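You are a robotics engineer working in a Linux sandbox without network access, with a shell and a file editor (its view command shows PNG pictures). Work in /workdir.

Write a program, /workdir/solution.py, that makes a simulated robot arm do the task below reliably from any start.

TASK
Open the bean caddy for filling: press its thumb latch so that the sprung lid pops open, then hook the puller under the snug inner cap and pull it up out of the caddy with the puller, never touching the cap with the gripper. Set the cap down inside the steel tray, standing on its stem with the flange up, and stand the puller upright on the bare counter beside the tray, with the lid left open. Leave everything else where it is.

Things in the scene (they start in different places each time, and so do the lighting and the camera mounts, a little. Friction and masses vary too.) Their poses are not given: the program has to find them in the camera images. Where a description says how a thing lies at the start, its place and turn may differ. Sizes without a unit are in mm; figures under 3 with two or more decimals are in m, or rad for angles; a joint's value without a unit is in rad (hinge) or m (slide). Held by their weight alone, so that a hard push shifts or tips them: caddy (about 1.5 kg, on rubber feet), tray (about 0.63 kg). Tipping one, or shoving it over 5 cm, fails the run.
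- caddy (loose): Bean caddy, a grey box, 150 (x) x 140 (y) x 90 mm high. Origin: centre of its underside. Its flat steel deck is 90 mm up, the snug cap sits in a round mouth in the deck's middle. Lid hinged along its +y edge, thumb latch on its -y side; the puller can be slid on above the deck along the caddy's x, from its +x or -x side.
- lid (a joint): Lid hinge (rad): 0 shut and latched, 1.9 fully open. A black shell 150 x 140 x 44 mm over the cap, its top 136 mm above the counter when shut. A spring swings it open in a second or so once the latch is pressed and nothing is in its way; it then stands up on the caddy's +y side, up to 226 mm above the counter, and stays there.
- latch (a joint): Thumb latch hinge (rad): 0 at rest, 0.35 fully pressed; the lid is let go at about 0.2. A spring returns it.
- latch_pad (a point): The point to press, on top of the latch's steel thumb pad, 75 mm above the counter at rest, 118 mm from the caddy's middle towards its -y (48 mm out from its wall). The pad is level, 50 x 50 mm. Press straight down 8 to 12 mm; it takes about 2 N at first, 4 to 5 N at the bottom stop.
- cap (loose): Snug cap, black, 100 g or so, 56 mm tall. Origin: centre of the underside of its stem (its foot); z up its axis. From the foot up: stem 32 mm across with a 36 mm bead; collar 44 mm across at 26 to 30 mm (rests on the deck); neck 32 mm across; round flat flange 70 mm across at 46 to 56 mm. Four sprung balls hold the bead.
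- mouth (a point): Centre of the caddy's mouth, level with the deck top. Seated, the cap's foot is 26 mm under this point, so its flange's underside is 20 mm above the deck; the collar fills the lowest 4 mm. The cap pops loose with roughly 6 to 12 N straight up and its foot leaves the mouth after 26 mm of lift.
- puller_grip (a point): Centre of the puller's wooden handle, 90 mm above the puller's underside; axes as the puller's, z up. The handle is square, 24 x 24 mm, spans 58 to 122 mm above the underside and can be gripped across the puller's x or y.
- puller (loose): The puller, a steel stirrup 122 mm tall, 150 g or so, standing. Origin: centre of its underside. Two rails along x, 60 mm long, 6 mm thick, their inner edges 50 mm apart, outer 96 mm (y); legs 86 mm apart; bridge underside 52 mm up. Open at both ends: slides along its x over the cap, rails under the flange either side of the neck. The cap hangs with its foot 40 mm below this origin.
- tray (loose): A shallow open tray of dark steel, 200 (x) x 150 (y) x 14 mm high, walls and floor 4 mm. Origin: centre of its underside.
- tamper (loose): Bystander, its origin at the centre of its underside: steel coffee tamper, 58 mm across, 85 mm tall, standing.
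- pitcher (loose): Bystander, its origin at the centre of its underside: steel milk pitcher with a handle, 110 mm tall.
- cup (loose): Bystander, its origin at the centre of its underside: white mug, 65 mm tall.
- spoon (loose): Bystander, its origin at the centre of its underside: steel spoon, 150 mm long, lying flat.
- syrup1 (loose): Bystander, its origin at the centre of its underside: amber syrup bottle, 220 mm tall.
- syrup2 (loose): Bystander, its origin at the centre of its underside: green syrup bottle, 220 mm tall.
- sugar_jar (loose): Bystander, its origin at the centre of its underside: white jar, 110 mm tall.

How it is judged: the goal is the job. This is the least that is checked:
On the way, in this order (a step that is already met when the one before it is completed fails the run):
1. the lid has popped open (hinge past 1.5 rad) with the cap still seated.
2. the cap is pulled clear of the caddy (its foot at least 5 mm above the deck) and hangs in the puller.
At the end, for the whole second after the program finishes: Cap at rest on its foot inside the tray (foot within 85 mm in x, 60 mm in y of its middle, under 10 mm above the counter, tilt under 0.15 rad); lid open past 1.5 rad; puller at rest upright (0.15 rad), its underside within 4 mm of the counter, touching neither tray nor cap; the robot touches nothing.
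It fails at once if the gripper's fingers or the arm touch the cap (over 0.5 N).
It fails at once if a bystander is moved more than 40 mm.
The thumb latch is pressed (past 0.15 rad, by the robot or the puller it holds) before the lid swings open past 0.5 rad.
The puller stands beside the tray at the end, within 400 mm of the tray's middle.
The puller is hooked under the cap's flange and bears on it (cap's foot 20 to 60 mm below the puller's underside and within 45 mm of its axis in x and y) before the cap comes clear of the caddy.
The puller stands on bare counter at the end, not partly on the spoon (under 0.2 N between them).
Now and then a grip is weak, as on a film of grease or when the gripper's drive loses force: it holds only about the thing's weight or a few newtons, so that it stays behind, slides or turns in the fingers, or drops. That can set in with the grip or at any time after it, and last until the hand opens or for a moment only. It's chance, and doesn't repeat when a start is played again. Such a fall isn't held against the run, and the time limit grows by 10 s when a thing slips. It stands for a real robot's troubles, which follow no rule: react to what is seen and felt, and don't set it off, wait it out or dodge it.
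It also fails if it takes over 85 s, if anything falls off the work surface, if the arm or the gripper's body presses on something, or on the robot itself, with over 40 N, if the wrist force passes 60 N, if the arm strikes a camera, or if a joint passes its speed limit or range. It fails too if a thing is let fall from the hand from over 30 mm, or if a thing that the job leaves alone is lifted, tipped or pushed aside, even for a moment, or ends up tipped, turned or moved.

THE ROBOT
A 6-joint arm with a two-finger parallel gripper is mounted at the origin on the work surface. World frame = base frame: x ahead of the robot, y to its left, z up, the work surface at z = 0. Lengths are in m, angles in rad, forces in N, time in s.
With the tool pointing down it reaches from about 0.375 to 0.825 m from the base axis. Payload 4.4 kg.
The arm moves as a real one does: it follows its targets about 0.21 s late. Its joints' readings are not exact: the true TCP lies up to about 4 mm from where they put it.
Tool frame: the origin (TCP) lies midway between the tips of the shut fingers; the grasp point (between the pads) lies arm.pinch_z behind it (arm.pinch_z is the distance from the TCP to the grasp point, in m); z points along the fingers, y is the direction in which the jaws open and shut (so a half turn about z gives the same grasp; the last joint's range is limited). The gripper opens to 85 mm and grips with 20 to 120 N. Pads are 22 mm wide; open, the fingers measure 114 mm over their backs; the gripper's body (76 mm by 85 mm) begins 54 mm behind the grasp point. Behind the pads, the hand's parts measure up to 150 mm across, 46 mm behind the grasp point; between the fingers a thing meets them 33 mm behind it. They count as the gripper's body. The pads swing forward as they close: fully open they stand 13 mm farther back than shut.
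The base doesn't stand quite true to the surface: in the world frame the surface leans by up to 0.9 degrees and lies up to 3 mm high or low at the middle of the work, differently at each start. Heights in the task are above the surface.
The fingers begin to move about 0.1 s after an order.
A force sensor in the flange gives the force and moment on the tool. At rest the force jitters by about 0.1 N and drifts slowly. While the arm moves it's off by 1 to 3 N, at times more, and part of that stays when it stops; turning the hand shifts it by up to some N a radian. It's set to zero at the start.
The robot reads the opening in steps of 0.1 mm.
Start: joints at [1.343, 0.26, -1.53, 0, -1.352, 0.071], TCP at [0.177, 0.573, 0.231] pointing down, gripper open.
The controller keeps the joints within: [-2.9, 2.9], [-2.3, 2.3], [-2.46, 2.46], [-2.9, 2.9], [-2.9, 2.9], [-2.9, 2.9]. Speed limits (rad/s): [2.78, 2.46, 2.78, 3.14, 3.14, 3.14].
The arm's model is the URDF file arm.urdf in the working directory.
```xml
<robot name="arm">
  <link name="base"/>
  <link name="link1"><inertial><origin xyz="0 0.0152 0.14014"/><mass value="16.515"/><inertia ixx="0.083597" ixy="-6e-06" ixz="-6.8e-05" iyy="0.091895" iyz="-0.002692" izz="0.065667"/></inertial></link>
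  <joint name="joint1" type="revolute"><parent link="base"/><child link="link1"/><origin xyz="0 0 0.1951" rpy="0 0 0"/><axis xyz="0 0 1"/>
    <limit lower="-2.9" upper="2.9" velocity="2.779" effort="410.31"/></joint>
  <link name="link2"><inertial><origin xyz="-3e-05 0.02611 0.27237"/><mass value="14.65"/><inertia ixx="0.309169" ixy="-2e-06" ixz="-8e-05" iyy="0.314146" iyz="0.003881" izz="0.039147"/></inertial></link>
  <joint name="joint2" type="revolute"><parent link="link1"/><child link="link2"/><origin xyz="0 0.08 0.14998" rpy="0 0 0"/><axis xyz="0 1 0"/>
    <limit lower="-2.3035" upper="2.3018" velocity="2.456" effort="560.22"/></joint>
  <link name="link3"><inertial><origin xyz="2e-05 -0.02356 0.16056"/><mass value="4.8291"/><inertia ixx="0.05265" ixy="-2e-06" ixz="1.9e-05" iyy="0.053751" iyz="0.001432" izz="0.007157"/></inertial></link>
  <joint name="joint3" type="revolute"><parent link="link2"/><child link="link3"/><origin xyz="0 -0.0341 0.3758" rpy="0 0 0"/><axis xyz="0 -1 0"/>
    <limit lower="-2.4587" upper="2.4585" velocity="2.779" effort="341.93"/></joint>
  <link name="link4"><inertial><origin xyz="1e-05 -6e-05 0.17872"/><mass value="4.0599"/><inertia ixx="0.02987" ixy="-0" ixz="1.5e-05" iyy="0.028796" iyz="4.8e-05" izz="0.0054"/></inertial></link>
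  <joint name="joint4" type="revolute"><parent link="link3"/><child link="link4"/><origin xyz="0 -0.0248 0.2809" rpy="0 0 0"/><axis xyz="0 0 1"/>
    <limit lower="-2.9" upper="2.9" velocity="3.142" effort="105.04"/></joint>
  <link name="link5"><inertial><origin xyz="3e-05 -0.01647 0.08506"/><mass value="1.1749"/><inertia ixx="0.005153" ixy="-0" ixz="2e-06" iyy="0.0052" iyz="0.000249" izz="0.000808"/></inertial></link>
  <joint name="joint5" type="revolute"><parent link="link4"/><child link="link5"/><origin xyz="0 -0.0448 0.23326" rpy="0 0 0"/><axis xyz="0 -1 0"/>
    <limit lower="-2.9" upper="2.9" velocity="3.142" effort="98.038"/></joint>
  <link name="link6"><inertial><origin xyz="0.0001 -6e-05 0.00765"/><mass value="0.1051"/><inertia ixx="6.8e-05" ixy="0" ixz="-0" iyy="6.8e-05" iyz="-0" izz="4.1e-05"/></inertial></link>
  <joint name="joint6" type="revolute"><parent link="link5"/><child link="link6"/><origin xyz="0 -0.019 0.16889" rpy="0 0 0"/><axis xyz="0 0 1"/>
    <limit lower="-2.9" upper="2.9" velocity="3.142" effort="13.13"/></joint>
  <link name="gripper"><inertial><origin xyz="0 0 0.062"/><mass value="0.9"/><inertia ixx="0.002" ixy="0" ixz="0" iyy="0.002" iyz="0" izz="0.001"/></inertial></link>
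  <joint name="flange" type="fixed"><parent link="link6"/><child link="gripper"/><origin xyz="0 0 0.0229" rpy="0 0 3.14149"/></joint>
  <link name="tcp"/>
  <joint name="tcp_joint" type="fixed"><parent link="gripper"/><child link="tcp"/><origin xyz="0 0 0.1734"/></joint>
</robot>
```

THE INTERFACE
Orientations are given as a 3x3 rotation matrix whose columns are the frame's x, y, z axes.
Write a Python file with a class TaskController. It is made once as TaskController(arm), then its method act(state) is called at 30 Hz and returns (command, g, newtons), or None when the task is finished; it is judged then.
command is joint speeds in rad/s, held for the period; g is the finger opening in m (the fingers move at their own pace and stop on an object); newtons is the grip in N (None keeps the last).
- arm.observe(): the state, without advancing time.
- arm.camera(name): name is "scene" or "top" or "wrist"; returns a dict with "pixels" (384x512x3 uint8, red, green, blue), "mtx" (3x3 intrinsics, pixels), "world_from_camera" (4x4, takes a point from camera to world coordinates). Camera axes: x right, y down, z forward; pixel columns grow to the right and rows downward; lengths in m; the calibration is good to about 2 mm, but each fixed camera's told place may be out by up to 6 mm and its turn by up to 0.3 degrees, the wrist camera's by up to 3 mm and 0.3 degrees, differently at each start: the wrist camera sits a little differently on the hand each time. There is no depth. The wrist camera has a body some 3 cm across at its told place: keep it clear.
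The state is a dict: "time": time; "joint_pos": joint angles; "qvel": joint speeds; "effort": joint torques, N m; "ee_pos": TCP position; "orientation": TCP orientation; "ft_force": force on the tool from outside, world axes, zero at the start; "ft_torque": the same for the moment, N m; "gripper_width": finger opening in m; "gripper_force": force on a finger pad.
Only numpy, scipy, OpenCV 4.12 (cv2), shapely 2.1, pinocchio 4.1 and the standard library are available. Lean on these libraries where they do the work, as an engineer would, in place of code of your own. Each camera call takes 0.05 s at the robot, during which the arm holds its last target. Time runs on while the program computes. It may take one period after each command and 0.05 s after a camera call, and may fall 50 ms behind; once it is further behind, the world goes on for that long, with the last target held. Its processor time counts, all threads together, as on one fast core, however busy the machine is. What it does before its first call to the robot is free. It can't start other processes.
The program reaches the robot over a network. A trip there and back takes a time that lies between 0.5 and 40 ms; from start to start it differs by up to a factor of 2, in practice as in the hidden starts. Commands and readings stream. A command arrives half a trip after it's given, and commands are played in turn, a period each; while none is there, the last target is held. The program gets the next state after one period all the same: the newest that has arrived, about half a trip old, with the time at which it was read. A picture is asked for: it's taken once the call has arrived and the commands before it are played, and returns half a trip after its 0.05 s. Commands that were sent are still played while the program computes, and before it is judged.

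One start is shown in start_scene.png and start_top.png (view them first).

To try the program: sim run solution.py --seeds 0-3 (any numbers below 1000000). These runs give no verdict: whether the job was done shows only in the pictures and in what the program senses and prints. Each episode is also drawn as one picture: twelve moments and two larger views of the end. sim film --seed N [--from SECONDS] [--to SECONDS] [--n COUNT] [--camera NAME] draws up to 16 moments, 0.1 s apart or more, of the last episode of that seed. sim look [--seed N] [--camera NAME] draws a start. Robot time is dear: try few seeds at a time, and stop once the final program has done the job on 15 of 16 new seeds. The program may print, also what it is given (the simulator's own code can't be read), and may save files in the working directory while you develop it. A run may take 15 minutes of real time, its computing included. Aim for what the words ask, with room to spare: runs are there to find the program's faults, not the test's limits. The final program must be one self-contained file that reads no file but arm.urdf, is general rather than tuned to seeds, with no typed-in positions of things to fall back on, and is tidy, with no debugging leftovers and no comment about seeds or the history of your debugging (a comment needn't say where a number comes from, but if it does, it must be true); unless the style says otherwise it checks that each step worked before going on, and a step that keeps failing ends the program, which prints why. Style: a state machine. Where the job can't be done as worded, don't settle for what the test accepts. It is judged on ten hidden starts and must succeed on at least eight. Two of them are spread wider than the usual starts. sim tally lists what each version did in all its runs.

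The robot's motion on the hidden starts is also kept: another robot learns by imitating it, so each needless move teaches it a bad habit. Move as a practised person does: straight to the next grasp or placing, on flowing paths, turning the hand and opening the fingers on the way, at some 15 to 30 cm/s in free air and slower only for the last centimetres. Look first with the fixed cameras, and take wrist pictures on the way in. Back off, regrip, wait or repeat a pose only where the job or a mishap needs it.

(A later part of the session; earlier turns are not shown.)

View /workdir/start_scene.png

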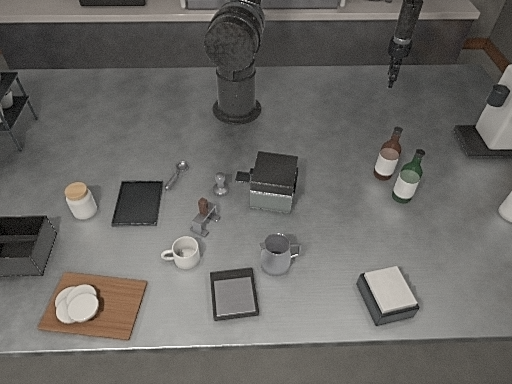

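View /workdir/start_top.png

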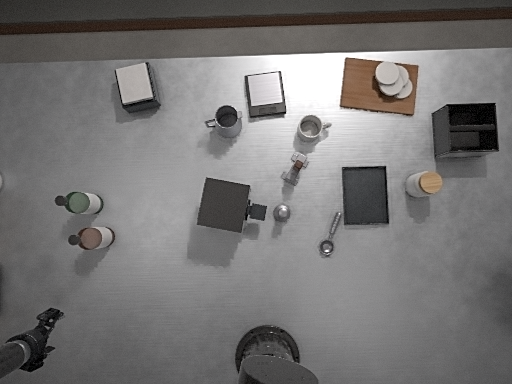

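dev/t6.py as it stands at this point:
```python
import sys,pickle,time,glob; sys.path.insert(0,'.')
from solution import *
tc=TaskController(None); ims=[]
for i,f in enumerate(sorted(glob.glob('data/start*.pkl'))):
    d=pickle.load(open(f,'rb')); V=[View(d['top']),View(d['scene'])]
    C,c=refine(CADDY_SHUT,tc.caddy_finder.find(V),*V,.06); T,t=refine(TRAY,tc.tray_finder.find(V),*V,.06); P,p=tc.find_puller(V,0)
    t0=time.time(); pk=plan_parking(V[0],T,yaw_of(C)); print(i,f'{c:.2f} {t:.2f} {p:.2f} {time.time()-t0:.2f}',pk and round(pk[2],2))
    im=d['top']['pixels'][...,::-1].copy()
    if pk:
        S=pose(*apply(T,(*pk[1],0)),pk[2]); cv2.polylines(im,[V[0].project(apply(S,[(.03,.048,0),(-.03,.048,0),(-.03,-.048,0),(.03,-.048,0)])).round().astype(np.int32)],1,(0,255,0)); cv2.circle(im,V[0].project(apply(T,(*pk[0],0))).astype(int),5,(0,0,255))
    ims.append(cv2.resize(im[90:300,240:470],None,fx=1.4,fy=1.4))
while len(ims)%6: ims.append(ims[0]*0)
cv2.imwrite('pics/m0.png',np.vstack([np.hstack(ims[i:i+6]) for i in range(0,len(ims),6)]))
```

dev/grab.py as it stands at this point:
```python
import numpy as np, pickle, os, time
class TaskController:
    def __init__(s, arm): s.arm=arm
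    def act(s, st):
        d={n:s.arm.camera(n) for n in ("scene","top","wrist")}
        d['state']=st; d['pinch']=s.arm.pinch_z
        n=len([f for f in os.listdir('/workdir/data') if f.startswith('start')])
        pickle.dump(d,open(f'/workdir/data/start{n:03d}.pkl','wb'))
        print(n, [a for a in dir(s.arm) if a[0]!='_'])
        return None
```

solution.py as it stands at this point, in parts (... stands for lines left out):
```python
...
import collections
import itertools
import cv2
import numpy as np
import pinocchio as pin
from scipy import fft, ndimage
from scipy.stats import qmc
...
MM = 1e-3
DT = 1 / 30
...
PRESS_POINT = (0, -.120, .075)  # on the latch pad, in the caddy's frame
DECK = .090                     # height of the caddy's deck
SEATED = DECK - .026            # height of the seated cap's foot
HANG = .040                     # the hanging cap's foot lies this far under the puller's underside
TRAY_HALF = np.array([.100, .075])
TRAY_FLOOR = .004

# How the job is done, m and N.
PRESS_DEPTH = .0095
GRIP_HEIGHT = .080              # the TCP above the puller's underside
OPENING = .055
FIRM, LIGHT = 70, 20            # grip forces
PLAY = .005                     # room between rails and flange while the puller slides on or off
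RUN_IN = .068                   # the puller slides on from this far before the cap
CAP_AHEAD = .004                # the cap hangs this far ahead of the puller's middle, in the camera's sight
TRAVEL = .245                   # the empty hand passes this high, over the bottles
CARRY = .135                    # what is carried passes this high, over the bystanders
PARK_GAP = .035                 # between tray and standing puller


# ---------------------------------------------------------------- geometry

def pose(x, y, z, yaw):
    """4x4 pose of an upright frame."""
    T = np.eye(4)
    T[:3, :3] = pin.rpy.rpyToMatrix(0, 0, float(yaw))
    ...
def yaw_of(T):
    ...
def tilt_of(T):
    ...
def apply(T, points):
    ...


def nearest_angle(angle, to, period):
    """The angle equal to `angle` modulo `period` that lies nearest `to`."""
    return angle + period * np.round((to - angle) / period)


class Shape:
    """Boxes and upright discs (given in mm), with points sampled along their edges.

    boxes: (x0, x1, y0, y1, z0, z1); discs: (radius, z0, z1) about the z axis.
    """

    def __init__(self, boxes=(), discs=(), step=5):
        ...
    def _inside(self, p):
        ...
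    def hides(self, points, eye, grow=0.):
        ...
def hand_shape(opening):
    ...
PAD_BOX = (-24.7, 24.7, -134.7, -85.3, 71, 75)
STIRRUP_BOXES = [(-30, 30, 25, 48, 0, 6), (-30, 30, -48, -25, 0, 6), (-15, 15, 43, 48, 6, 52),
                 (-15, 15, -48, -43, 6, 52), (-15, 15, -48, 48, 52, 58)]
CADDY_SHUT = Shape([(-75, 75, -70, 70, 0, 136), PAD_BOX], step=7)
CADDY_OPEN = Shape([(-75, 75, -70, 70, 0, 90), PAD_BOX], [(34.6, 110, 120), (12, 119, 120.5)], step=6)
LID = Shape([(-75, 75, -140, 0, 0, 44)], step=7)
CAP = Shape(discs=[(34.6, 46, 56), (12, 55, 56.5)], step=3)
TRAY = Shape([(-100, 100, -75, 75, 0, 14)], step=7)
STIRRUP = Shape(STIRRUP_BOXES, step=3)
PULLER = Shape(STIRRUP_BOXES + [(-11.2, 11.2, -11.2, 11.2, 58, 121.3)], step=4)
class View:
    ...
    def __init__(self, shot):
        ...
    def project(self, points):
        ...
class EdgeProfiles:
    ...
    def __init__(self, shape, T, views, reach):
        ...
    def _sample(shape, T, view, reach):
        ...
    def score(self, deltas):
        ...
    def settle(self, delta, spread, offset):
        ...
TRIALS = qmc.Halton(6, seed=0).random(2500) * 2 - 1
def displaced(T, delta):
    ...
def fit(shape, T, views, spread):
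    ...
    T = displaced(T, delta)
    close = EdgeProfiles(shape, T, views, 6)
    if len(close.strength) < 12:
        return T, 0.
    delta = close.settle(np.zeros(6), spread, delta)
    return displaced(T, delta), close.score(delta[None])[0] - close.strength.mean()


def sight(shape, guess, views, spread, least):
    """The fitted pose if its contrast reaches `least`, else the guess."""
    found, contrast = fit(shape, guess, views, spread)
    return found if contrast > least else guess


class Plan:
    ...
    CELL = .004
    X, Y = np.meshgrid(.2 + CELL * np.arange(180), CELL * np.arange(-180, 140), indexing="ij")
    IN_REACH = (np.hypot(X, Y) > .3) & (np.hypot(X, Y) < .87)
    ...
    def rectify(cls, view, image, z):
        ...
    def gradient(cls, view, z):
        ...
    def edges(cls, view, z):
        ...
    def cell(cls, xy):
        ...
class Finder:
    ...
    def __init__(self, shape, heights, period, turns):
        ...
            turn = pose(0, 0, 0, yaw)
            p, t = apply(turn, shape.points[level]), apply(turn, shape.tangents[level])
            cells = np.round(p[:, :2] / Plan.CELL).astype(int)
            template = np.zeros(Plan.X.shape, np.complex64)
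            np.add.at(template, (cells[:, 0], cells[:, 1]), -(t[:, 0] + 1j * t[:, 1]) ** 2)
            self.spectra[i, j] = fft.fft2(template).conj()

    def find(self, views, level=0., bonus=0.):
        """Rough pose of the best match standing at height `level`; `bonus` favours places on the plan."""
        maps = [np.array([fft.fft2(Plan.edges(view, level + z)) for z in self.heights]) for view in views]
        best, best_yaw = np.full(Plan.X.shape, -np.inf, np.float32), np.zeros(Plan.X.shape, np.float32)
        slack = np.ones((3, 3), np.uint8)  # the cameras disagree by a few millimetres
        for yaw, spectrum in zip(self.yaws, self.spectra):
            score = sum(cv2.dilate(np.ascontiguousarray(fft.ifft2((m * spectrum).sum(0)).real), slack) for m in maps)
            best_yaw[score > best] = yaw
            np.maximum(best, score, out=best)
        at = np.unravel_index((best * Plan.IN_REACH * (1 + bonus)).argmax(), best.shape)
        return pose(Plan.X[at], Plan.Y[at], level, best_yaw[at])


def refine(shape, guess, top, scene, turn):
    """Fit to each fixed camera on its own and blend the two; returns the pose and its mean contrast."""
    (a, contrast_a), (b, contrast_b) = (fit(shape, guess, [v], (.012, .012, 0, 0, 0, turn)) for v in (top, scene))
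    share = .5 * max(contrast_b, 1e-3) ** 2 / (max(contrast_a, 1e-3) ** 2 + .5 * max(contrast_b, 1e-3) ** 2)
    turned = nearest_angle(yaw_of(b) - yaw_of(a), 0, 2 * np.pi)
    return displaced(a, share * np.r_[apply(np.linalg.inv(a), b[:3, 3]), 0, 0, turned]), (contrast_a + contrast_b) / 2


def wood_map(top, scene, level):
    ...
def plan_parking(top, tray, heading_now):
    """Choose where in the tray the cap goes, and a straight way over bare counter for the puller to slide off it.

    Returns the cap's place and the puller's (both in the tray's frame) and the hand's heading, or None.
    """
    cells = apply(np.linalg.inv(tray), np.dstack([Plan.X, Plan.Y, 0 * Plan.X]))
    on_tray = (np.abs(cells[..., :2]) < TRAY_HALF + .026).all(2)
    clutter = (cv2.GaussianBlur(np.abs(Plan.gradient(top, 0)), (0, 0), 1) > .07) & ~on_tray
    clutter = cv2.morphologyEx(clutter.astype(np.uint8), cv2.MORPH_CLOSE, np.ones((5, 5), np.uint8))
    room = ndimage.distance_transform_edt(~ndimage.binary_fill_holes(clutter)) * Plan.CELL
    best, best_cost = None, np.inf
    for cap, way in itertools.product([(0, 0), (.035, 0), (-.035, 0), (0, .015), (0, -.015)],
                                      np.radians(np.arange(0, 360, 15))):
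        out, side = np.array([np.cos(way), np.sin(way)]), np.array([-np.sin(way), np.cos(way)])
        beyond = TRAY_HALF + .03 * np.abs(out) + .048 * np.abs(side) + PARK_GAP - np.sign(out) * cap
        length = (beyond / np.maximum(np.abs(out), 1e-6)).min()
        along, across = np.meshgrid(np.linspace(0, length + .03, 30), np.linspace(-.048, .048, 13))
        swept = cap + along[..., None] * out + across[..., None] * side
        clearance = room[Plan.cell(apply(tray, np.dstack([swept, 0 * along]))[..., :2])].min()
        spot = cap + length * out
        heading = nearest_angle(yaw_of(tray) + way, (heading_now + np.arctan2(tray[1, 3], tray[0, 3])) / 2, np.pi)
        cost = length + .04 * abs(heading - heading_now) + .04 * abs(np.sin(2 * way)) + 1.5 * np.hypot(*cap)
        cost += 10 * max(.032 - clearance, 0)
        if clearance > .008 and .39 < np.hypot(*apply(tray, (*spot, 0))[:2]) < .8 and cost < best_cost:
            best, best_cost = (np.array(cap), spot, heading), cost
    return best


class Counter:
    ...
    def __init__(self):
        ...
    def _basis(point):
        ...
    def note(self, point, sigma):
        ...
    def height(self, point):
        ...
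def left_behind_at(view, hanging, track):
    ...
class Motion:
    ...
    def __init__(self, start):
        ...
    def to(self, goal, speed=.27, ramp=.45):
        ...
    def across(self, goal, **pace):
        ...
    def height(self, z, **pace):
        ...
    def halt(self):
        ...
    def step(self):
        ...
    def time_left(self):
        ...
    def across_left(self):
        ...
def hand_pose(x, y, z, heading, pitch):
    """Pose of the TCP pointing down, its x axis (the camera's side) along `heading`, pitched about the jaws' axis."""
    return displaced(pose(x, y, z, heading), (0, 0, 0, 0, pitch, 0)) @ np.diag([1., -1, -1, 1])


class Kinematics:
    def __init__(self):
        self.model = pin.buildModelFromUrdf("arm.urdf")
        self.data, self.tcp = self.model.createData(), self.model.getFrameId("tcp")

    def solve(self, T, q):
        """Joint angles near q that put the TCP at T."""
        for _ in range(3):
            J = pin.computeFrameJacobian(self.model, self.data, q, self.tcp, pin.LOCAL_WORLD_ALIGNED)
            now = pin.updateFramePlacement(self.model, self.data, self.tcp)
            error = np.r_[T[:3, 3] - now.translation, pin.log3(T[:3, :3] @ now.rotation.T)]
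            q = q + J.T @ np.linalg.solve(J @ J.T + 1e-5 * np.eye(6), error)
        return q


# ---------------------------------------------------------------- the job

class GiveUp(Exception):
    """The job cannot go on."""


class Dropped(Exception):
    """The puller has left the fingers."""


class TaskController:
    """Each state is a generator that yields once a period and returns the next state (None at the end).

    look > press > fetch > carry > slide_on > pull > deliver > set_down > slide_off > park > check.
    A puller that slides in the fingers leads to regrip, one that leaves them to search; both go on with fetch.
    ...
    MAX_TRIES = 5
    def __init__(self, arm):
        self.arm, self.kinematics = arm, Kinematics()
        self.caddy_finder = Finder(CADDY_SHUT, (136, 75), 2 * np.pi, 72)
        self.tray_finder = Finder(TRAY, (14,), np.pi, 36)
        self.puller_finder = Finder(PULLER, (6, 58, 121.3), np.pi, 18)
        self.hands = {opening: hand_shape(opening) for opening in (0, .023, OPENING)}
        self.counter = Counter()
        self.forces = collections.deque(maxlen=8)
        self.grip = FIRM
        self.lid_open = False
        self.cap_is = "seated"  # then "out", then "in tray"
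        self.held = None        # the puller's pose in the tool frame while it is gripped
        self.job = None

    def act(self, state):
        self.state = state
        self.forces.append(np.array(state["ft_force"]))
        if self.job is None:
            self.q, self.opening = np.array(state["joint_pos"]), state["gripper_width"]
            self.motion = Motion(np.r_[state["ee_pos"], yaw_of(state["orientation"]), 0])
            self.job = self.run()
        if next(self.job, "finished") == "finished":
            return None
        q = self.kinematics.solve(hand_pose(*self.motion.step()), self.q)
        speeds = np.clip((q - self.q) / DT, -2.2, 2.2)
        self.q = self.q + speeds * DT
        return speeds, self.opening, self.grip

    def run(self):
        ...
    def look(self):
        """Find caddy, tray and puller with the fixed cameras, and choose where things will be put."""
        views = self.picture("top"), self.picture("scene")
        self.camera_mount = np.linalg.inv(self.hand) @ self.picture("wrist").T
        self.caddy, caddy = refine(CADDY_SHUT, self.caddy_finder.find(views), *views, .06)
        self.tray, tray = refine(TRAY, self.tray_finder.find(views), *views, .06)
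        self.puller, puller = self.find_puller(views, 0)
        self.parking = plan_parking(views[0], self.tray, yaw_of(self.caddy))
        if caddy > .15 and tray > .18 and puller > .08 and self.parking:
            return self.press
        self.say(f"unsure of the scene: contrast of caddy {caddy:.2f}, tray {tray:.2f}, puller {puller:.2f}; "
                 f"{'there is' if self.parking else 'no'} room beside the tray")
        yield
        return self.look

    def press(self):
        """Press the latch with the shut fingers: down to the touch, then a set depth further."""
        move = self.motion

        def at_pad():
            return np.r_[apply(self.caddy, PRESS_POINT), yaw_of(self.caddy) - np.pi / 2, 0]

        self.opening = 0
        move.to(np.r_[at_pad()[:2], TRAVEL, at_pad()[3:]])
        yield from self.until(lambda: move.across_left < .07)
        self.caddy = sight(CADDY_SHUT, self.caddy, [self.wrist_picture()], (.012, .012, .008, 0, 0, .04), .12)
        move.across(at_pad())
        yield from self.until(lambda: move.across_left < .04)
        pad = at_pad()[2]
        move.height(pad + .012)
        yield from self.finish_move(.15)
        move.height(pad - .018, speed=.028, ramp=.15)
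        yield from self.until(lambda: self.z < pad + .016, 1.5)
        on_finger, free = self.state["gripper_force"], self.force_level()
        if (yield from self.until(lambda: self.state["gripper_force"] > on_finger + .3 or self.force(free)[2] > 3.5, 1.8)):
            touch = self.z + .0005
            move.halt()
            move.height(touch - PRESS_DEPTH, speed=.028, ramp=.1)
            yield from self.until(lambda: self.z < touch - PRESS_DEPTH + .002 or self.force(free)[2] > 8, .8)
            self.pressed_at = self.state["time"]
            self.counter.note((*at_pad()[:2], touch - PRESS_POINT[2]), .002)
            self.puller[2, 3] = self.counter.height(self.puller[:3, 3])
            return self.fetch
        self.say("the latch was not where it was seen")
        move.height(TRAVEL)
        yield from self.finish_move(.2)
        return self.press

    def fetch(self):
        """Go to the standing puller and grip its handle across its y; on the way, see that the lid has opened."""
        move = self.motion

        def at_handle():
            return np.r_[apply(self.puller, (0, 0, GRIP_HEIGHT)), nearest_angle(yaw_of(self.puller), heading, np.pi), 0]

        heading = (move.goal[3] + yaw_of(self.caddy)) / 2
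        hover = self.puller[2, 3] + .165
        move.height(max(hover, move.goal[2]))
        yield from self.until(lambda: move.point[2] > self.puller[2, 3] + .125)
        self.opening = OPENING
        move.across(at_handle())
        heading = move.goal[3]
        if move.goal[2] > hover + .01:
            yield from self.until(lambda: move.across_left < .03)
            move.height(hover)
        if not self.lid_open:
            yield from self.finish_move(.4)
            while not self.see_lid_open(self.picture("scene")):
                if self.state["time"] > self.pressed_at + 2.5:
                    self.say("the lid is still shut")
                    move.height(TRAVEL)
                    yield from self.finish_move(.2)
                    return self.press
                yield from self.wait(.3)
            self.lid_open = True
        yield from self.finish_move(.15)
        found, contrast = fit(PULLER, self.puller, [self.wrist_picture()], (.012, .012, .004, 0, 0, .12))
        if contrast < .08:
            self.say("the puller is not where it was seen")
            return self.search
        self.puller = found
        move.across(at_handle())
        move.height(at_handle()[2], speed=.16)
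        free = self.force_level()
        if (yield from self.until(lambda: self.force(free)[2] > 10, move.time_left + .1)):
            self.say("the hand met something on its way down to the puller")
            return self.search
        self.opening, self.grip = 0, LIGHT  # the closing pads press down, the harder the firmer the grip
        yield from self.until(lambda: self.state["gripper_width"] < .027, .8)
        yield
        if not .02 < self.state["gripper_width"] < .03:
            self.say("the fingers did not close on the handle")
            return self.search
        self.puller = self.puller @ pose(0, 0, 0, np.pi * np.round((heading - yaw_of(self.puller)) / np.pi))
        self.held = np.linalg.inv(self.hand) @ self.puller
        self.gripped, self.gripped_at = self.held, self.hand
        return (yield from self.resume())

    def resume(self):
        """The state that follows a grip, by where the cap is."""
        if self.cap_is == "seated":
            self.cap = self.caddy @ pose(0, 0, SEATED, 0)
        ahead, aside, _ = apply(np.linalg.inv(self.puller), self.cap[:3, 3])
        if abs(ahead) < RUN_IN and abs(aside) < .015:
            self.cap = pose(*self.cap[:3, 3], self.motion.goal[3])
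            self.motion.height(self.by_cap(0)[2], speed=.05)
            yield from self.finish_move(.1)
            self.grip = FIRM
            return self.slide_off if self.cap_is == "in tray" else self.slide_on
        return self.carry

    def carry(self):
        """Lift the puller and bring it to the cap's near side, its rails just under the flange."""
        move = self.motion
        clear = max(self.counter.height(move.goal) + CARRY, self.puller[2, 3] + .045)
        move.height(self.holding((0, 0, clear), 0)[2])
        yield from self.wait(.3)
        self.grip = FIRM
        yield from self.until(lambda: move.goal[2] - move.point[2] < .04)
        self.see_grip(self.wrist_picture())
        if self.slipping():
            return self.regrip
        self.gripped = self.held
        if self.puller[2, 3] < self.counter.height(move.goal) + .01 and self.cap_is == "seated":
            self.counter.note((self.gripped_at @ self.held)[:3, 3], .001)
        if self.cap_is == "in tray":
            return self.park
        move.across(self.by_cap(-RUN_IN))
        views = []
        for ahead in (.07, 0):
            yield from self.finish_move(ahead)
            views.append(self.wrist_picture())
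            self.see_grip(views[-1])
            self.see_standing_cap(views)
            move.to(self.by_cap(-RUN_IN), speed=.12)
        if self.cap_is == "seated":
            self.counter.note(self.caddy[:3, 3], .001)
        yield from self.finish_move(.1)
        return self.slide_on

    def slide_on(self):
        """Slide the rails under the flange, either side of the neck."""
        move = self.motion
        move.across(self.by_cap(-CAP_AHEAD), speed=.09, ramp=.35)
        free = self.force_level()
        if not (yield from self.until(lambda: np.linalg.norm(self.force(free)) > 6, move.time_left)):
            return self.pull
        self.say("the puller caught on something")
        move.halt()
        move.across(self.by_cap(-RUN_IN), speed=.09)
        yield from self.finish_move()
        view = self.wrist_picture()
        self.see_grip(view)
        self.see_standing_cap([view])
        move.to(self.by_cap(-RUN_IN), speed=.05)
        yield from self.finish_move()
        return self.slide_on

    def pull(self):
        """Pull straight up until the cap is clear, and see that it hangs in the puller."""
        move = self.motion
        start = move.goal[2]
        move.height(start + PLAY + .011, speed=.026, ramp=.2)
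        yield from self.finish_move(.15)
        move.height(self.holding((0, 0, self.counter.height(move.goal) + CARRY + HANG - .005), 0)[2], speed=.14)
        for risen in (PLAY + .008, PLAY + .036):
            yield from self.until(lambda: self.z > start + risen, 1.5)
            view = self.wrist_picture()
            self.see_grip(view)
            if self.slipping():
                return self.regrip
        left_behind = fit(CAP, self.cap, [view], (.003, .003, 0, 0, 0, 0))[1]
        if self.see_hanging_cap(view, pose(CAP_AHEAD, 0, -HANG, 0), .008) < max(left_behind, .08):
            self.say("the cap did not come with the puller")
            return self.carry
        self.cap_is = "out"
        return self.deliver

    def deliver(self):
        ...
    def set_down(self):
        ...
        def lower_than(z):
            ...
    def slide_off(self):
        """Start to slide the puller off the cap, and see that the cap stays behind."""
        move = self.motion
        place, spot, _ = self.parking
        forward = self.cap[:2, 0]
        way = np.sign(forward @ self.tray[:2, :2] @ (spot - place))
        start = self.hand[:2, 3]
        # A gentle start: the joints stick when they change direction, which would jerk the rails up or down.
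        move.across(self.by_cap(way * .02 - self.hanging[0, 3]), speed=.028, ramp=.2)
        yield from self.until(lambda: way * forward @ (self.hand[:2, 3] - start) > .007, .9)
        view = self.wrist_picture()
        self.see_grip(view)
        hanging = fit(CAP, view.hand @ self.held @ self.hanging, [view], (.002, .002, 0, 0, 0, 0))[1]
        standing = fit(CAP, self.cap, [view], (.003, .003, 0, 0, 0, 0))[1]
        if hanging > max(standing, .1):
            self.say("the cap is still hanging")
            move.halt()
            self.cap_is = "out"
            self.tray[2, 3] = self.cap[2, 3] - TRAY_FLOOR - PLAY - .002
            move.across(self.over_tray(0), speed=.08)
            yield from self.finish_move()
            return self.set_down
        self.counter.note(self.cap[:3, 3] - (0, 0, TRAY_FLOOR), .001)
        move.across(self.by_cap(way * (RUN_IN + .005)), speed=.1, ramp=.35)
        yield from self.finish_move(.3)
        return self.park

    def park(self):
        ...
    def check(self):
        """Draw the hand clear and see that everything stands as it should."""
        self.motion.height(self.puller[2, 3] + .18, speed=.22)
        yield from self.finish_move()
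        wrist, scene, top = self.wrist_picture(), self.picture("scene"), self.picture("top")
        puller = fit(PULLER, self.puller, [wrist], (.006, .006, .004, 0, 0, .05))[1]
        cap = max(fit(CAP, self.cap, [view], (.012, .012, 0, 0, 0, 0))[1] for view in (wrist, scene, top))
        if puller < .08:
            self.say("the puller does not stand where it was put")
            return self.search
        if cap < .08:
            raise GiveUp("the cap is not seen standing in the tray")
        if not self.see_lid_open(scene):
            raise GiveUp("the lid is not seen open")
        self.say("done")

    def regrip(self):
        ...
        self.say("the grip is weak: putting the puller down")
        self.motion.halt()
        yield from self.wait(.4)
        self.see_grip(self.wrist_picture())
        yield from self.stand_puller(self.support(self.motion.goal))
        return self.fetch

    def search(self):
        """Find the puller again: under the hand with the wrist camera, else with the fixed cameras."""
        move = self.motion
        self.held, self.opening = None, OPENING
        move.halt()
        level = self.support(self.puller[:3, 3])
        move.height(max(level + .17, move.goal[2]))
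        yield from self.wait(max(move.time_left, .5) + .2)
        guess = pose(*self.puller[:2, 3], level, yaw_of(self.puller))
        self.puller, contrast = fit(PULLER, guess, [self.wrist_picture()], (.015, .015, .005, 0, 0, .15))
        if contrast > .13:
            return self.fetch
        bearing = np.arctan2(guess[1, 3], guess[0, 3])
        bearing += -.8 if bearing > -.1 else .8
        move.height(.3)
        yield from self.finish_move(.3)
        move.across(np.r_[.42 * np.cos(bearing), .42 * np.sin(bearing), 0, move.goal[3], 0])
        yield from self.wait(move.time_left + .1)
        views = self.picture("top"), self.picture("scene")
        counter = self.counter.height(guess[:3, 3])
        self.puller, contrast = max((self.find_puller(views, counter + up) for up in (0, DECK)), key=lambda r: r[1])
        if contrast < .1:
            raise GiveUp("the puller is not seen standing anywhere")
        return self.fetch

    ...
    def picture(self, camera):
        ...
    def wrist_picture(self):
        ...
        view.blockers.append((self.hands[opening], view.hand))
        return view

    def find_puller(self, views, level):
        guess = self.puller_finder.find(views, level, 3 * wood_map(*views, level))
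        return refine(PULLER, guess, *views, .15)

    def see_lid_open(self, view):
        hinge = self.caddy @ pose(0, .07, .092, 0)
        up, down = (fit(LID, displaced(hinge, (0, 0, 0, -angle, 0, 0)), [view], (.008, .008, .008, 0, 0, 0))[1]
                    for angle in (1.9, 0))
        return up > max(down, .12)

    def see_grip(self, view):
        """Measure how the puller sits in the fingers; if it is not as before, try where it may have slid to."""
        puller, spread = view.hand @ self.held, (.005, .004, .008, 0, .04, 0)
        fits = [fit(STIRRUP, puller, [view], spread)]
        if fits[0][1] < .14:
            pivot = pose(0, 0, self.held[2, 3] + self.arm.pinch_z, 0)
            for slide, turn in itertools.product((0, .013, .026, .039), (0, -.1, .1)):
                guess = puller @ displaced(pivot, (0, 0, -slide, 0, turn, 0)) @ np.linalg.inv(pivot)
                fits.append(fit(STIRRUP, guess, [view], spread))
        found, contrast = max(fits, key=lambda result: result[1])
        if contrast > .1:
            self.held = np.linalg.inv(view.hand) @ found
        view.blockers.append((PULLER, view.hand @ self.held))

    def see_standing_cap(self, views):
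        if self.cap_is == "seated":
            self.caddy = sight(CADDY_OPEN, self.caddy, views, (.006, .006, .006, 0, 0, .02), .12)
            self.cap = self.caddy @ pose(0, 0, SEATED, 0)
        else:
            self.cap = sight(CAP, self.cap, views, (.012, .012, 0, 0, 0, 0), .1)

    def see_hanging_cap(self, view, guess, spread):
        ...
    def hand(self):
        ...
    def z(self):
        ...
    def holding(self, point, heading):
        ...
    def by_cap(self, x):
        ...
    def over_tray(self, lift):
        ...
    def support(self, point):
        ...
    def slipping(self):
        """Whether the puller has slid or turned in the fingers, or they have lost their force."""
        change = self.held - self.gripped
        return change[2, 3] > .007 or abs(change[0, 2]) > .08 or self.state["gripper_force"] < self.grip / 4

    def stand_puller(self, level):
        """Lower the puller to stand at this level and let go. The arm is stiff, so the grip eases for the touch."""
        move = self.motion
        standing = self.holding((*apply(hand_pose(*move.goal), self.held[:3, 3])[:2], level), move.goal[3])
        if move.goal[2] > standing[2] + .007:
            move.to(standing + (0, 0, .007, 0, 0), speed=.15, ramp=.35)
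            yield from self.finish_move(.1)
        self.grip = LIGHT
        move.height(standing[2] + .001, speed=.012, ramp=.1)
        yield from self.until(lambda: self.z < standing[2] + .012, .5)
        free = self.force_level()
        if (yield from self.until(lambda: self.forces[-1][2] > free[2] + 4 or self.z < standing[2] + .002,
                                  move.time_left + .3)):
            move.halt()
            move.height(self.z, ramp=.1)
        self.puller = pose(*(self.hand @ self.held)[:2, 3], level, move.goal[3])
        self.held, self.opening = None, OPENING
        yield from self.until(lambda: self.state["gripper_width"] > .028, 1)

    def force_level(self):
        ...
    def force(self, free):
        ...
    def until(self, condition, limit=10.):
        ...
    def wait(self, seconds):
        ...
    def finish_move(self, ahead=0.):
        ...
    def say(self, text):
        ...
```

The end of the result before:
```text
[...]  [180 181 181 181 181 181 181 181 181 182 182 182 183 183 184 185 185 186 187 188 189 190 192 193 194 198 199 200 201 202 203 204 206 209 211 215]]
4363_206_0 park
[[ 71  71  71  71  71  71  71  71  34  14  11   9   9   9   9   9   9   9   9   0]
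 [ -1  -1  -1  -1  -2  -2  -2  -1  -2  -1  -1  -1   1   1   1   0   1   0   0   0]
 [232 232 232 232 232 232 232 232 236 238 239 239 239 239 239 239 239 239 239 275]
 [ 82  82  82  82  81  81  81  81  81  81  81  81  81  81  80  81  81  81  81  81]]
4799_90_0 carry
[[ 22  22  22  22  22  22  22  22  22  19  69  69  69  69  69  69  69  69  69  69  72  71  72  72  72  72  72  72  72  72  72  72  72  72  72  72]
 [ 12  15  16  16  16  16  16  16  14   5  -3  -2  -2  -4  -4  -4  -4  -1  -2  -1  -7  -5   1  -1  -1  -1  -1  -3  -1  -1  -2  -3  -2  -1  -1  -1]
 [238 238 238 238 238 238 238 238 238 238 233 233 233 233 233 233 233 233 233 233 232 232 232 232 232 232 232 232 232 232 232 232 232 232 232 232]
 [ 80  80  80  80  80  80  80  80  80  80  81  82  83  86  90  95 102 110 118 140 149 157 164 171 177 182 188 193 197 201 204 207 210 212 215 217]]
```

```bash
cd /workdir; python3 - <<'E'
s=open('solution.py').read()
def R(a,b):
    global s
    assert s.count(a)==1,(s.count(a),a); s=s.replace(a,b)
def B(a,b,new):
    global s
    i=s.index(a); j=s.index(b,i); s=s[:i]+new+s[j:]
R("FIRM, LIGHT = 70, 20            # grip forces\n","GRIP_FORCE = 50\n")
R("PARK_GAP = .035                 # between tray and standing puller\n","PARK_GAP = .035                 # between tray and standing puller\nMAX_TWIST = 2.65                # rad between the hand's heading and its bearing, for the last joint's range\n")
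R("        self.grip = FIRM\n        self.lid_open","        self.pad_forces = collections.deque(maxlen=8)\n        self.lid_open")
R('''        if self.job is None:''','''        self.pad_forces.append(state["gripper_force"])
        if self.job is None:''')
R("self.opening, self.grip\n","self.opening, GRIP_FORCE\n")
R("self.opening, self.grip = 0, LIGHT  # the closing pads press down, the harder the firmer the grip","self.opening = 0")
R("        yield from self.wait(.3)\n        self.grip = FIRM\n","")
R("        self.grip = LIGHT\n","")
R('''"""Lower the puller to stand at this level and let go. The arm is stiff, so the grip eases for the touch."""''','''"""Lower the puller to this level and let go. The arm is stiff, so it creeps the last few millimetres."""''')
R("standing[2] + .001, speed=.012","standing[2], speed=.012")
R("self.z < standing[2] + .002,","self.z < standing[2] + .0015,")
R("standing + (0, 0, .007, 0, 0)","standing + (0, 0, .006, 0, 0)")
R('''change[2, 3] > .007 or abs(change[0, 2]) > .08 or self.state["gripper_force"] < self.grip / 4''','''change[2, 3] > .008 or abs(change[0, 2]) > .08 or max(self.pad_forces) < GRIP_FORCE / 2''')
# headings
R('''class Shape:''','''def bearing_of(point):
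    return np.arctan2(point[1], point[0])


def heading_along(line, wanted, point):
    """Of the two headings along a line, the one nearer `wanted` that the last joint can reach at the point."""
    room = MAX_TWIST - np.pi / 2
    return nearest_angle(line, np.clip(wanted, bearing_of(point) - room, bearing_of(point) + room), np.pi)


class Shape:''')
R("nearest_angle(yaw_of(tray) + way, (heading_now + np.arctan2(tray[1, 3], tray[0, 3])) / 2, np.pi)","heading_along(yaw_of(tray) + way, (heading_now + bearing_of(tray[:, 3])) / 2, tray[:, 3])")
R('''            return np.r_[apply(self.caddy, PRESS_POINT), yaw_of(self.caddy) - np.pi / 2, 0]''','''            point = apply(self.caddy, PRESS_POINT)
            return np.r_[point, max(yaw_of(self.caddy) - np.pi / 2, bearing_of(point) - MAX_TWIST), 0]''')
R("heading = (move.goal[3] + yaw_of(self.caddy)) / 2","heading = heading_along(yaw_of(self.puller), (move.goal[3] + yaw_of(self.caddy)) / 2, self.puller[:, 3])")
R("        heading = move.goal[3]\n        if move.goal[2] > hover","        if move.goal[2] > hover")
R("        bearing = np.arctan2(guess[1, 3], guess[0, 3])\n","        bearing = bearing_of(guess[:, 3])\n")
R("0, move.goal[3], 0])\n        yield from self.wait(move.time_left + .1)","0, bearing, 0])\n        yield from self.wait(move.time_left + .1)")
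B("        found, contrast = fit(PULLER, self.puller, [self.wrist_picture()]","        move.across(at_handle())\n        move.height(at_handle()[2]",'''        view = self.wrist_picture()
        found, contrast = fit(PULLER, self.puller, [view], (.012, .012, .004, 0, 0, .12))
        if contrast < .08:
            self.say("the puller is not where it was seen")
            return self.search
        level = (found[2, 3] + self.puller[2, 3]) / 2  # one picture tells the height only roughly
        self.puller = pose(*found[:2, 3], level, nearest_angle(yaw_of(found), heading, np.pi))
        if self.cap_is != "seated":
            self.find_cap_again(view)
''')
B("        self.puller = self.puller @ pose(0, 0, 0, np.pi * np.round","    def carry(self):",'''        self.held = np.linalg.inv(self.hand) @ self.puller
        self.gripped, self.gripped_at = self.held, self.hand
        ahead, aside, _ = apply(np.linalg.inv(self.puller), self.cap[:3, 3])
        return self.rehook if abs(ahead) < RUN_IN and abs(aside) < .015 else self.carry

''')
R('''        if caddy > .15 and''','''        self.cap = self.caddy @ pose(0, 0, SEATED, 0)
        if caddy > .15 and''')
R('''        move.across(self.by_cap(-RUN_IN))
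        views = []''','''        if self.cap_is == "seated":
            self.cap = self.caddy @ pose(0, 0, SEATED, 0)
        move.across(self.by_cap(-RUN_IN))
        views = []''')
R('''    def search(self):''','''    def rehook(self):
        """The puller was gripped standing round the cap: centre it and raise its rails to just under the flange."""
        move = self.motion
        self.cap = pose(*self.cap[:3, 3], move.goal[3])
        along = apply(np.linalg.inv(self.cap), self.puller[:3, 3])[0]
        move.across(self.by_cap(along), speed=.03)
        move.height(self.by_cap(along)[2], speed=.04)
        yield from self.wait(move.time_left + .2)
        view = self.wrist_picture()
        self.see_grip(view)
        if self.slipping():
            return self.regrip
        self.gripped = self.held
        if self.cap_is != "seated":
            self.see_standing_cap([view])
        move.height(self.by_cap(along)[2], speed=.04)
        return self.slide_off if self.cap_is == "in tray" else self.slide_on

    def search(self):''')
R('''        start = move.goal[2]
        move.height(start + PLAY + .011''','''        if max(self.pad_forces) < GRIP_FORCE / 2:
            return self.regrip
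        start = move.goal[2]
        move.height(start + PLAY + .011''')
R("        move.across(self.by_cap(way * .02 - self.hanging[0, 3]), speed=.028, ramp=.2)","        along = forward @ ((self.hand @ self.held)[:2, 3] - self.cap[:2, 3])\n        move.across(self.by_cap(along + way * .02), speed=.028, ramp=.2)")
R("move.across(self.by_cap(way * (RUN_IN + .005)), speed=.1, ramp=.35)","move.to(self.by_cap(way * (RUN_IN + .005)), speed=.1, ramp=.35)")
R('''        if contrast > .13:
            return self.fetch
''','''        if contrast > .13:
            from_spot = np.linalg.norm((self.puller[:3, 3] - apply(self.tray, (*self.parking[1], 0)))[:2])
            return self.check if self.cap_is == "in tray" and from_spot < .015 else self.fetch
''')
R("        self.motion.height(self.puller[2, 3] + .18, speed=.22)","        self.motion.height(max(self.puller[2, 3] + .18, self.motion.goal[2]), speed=.22)")
R('''    def see_lid_open(''','''    def find_cap_again(self, view):
        """After a fall the cap stands either inside the puller or, in the tray, where it was set down."""
        view.blockers.append((PULLER, self.puller))
        guesses = [self.puller @ pose(ahead, 0, 0, 0) for ahead in (-.015, .015)]
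        for guess in guesses:
            guess[2, 3] = self.support(guess[:3, 3])
        cap, contrast = max((fit(CAP, guess, [view], (.015, .012, 0, 0, 0, 0)) for guess in guesses), key=by_contrast)
        if contrast > .12:
            self.cap = cap
        elif self.cap_is == "out":
            raise GiveUp("the cap has fallen out of the puller")

    def see_lid_open(''')
R("        fits = [fit(STIRRUP, puller, [view], spread)]\n        if fits[0][1] < .14:","        found, contrast = fit(STIRRUP, puller, [view], spread)\n        if contrast < .14:\n            fits = [(found, contrast + .015)]")
R("        found, contrast = max(fits, key=lambda result: result[1])","            found, contrast = max(fits, key=by_contrast)")
R("key=lambda r: r[1])","key=by_contrast)")
R("def sight(","def by_contrast(fitted):\n    return fitted[1]\n\n\ndef sight(")
# finder with verified candidates
B("    def find(self, views, level","        maps = [np",'''    def find(self, top, scene, enough, level=0., bonus=0.):
        """Pose and contrast of the thing standing at height `level`; `bonus` favours places on the plan.

        The best few places are tried until one reaches the contrast `enough`.
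        """
''')
R("for z in self.heights]) for view in views]","for z in self.heights]) for view in (top, scene)]")
B("        at = np.unravel_index((best","def refine(",'''        best *= Plan.IN_REACH * (1 + bonus)
        fits = []
        while len(fits) < 3 and not any(contrast > enough for _, contrast in fits):
            at = np.unravel_index(best.argmax(), best.shape)
            guess = pose(Plan.X[at], Plan.Y[at], level, best_yaw[at])
            fits.append(refine(self.shape, guess, top, scene, .8 * self.yaws[1]))
            best[np.hypot(Plan.X - Plan.X[at], Plan.Y - Plan.Y[at]) < .04] = 0
        return max(fits, key=by_contrast)


''')
R("refine(CADDY_SHUT, self.caddy_finder.find(views), *views, .06)","self.caddy_finder.find(*views, .2)")
R("refine(TRAY, self.tray_finder.find(views), *views, .06)","self.tray_finder.find(*views, .18)")
R('''        guess = self.puller_finder.find(views, level, 3 * wood_map(*views, level))
        return refine(PULLER, guess, *views, .15)''','''        return self.puller_finder.find(*views, .1, level, 3 * wood_map(*views, level))''')
R('''            raise GiveUp("the cap is not seen standing in the tray")
        if not self.see_lid_open(scene):
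            raise GiveUp("the lid is not seen open")
        self.say("done")''','''            self.say("the cap was left standing in the tray, but no camera can make it out now")
        if not self.see_lid_open(scene):
            raise GiveUp("the lid is not seen open")
        self.say("finished")''')
R("both go on with fetch.","both go on with fetch,\n    and then with rehook if the puller stands round the cap.")
open('solution.py','w').write(s)
E
sed -i "s|n=len(.*|n='_%d_%d'%tuple(abs(d['top']['world_from_camera'][:2,3])*1e5)|; s|start{n:03d}|start{n}|" dev/grab.py; sim run dev/grab.py --seeds 100-147 | tail -1
python3 - <<'E'
s=open('/workdir/dev/t6.py').read()
s=s.replace("C,c=refine(CADDY_SHUT,tc.caddy_finder.find(V),*V,.06); T,t=refine(TRAY,tc.tray_finder.find(V),*V,.06)","C,c=tc.caddy_finder.find(*V,.2); T,t=tc.tray_finder.find(*V,.18)")
s=s.replace("data/start*.pkl","data/start_*.pkl").replace("print(i,f'{c:.2f} {t:.2f} {p:.2f} {time.time()-t0:.2f}',pk and round(pk[2],2))","print(i,f'{c:.2f} {t:.2f} {p:.2f} cy={yaw_of(C):.2f}',pk and round(pk[2],2),end=' | ' if i%3<2 else '\\n')")
s=s.replace("    ims.append(cv2.resize(im[90:300,240:470],None,fx=1.4,fy=1.4))","""    for X,hx,hy,z in ((C,.075,.07,.136),(C@pose(0,-.11,0,0),.025,.025,.075),(T,.1,.075,.014),(P,.03,.048,.03)): cv2.polylines(im,[V[0].project(apply(X,[(hx,hy,z),(-hx,hy,z),(-hx,-hy,z),(hx,-hy,z)])).round().astype(np.int32)],1,(255,200,0))
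    ims.append(im[85:300,115:450])""")
open('/workdir/dev/t6.py','w').write(s)
E
OMP_NUM_THREADS=1 python3 dev/t6.py
```

View /workdir/pics/m0.png

```text
48 run
0 0.28 0.35 0.15 cy=0.27 -1.29 | 1 0.33 0.34 0.16 cy=-0.02 -0.26 | 2 0.30 0.36 0.15 cy=0.31 -1.69
3 0.30 0.36 0.18 cy=0.07 0.1 | 4 0.32 0.35 0.19 cy=-0.16 0.21 | 5 0.34 0.29 0.17 cy=-0.04 0.75
6 0.31 0.37 0.19 cy=-0.21 -1.49 | 7 0.31 0.37 0.15 cy=-0.22 0.4 | 8 0.28 0.35 0.19 cy=0.27 0.28
9 0.30 0.34 0.18 cy=0.35 1.37 | 10 0.32 0.38 0.21 cy=-0.33 -0.11 | 11 0.30 0.35 0.19 cy=0.13 0.08
12 0.36 0.38 0.20 cy=-0.13 -0.09 | 13 0.34 0.36 0.21 cy=-0.26 0.1 | 14 0.32 0.35 0.17 cy=-0.18 0.03
15 0.30 0.32 0.20 cy=0.29 -0.2 | 16 0.32 0.34 0.13 cy=0.07 0.07 | 17 0.32 0.31 0.17 cy=-0.06 0.16
18 0.33 0.35 0.19 cy=-0.10 -1.54 | 19 0.33 0.35 0.17 cy=0.25 -1.43 | 20 0.35 0.34 0.19 cy=-0.11 -0.1
21 0.31 0.37 0.20 cy=0.05 0.1 | 22 0.30 0.35 0.16 cy=0.04 -1.53 | 23 0.25 0.35 0.17 cy=-0.00 0.14
24 0.36 0.36 0.19 cy=-0.12 -1.75 | 25 0.29 0.32 0.18 cy=0.05 0.11 | 26 0.28 0.33 0.16 cy=0.33 1.33
27 0.31 0.34 0.18 cy=-0.06 -0.21 | 28 0.30 0.33 0.19 cy=0.28 0.28 | 29 0.32 0.34 0.19 cy=-0.22 -0.15
30 0.27 0.32 0.18 cy=0.17 -0.1 | 31 0.27 0.27 0.17 cy=0.14 -0.03 | 32 0.27 0.32 0.16 cy=0.05 -0.09
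33 0.31 0.38 0.21 cy=0.10 -1.59 | 34 0.30 0.35 0.21 cy=0.32 -0.19 | 35 0.32 0.35 0.23 cy=0.06 1.32
36 0.33 0.34 0.22 cy=-0.06 0.06 | 37 0.34 0.35 0.23 cy=0.31 -1.31 | 38 0.30 0.35 0.17 cy=0.11 0.17
39 0.36 0.38 0.20 cy=-0.28 0.01 | 40 0.35 0.34 0.16 cy=-0.32 0.4 | 41 0.29 0.35 0.18 cy=0.10 0.13
42 0.35 0.39 0.19 cy=-0.27 0.55 | 43 0.37 0.38 0.20 cy=-0.19 -0.1 | 44 0.31 0.36 0.26 cy=-0.07 -1.66
45 0.31 0.31 0.17 cy=0.02 0.21 | 46 0.33 0.33 0.20 cy=-0.30 -1.79 | 47 0.29 0.37 0.17 cy=0.22 0.0
```

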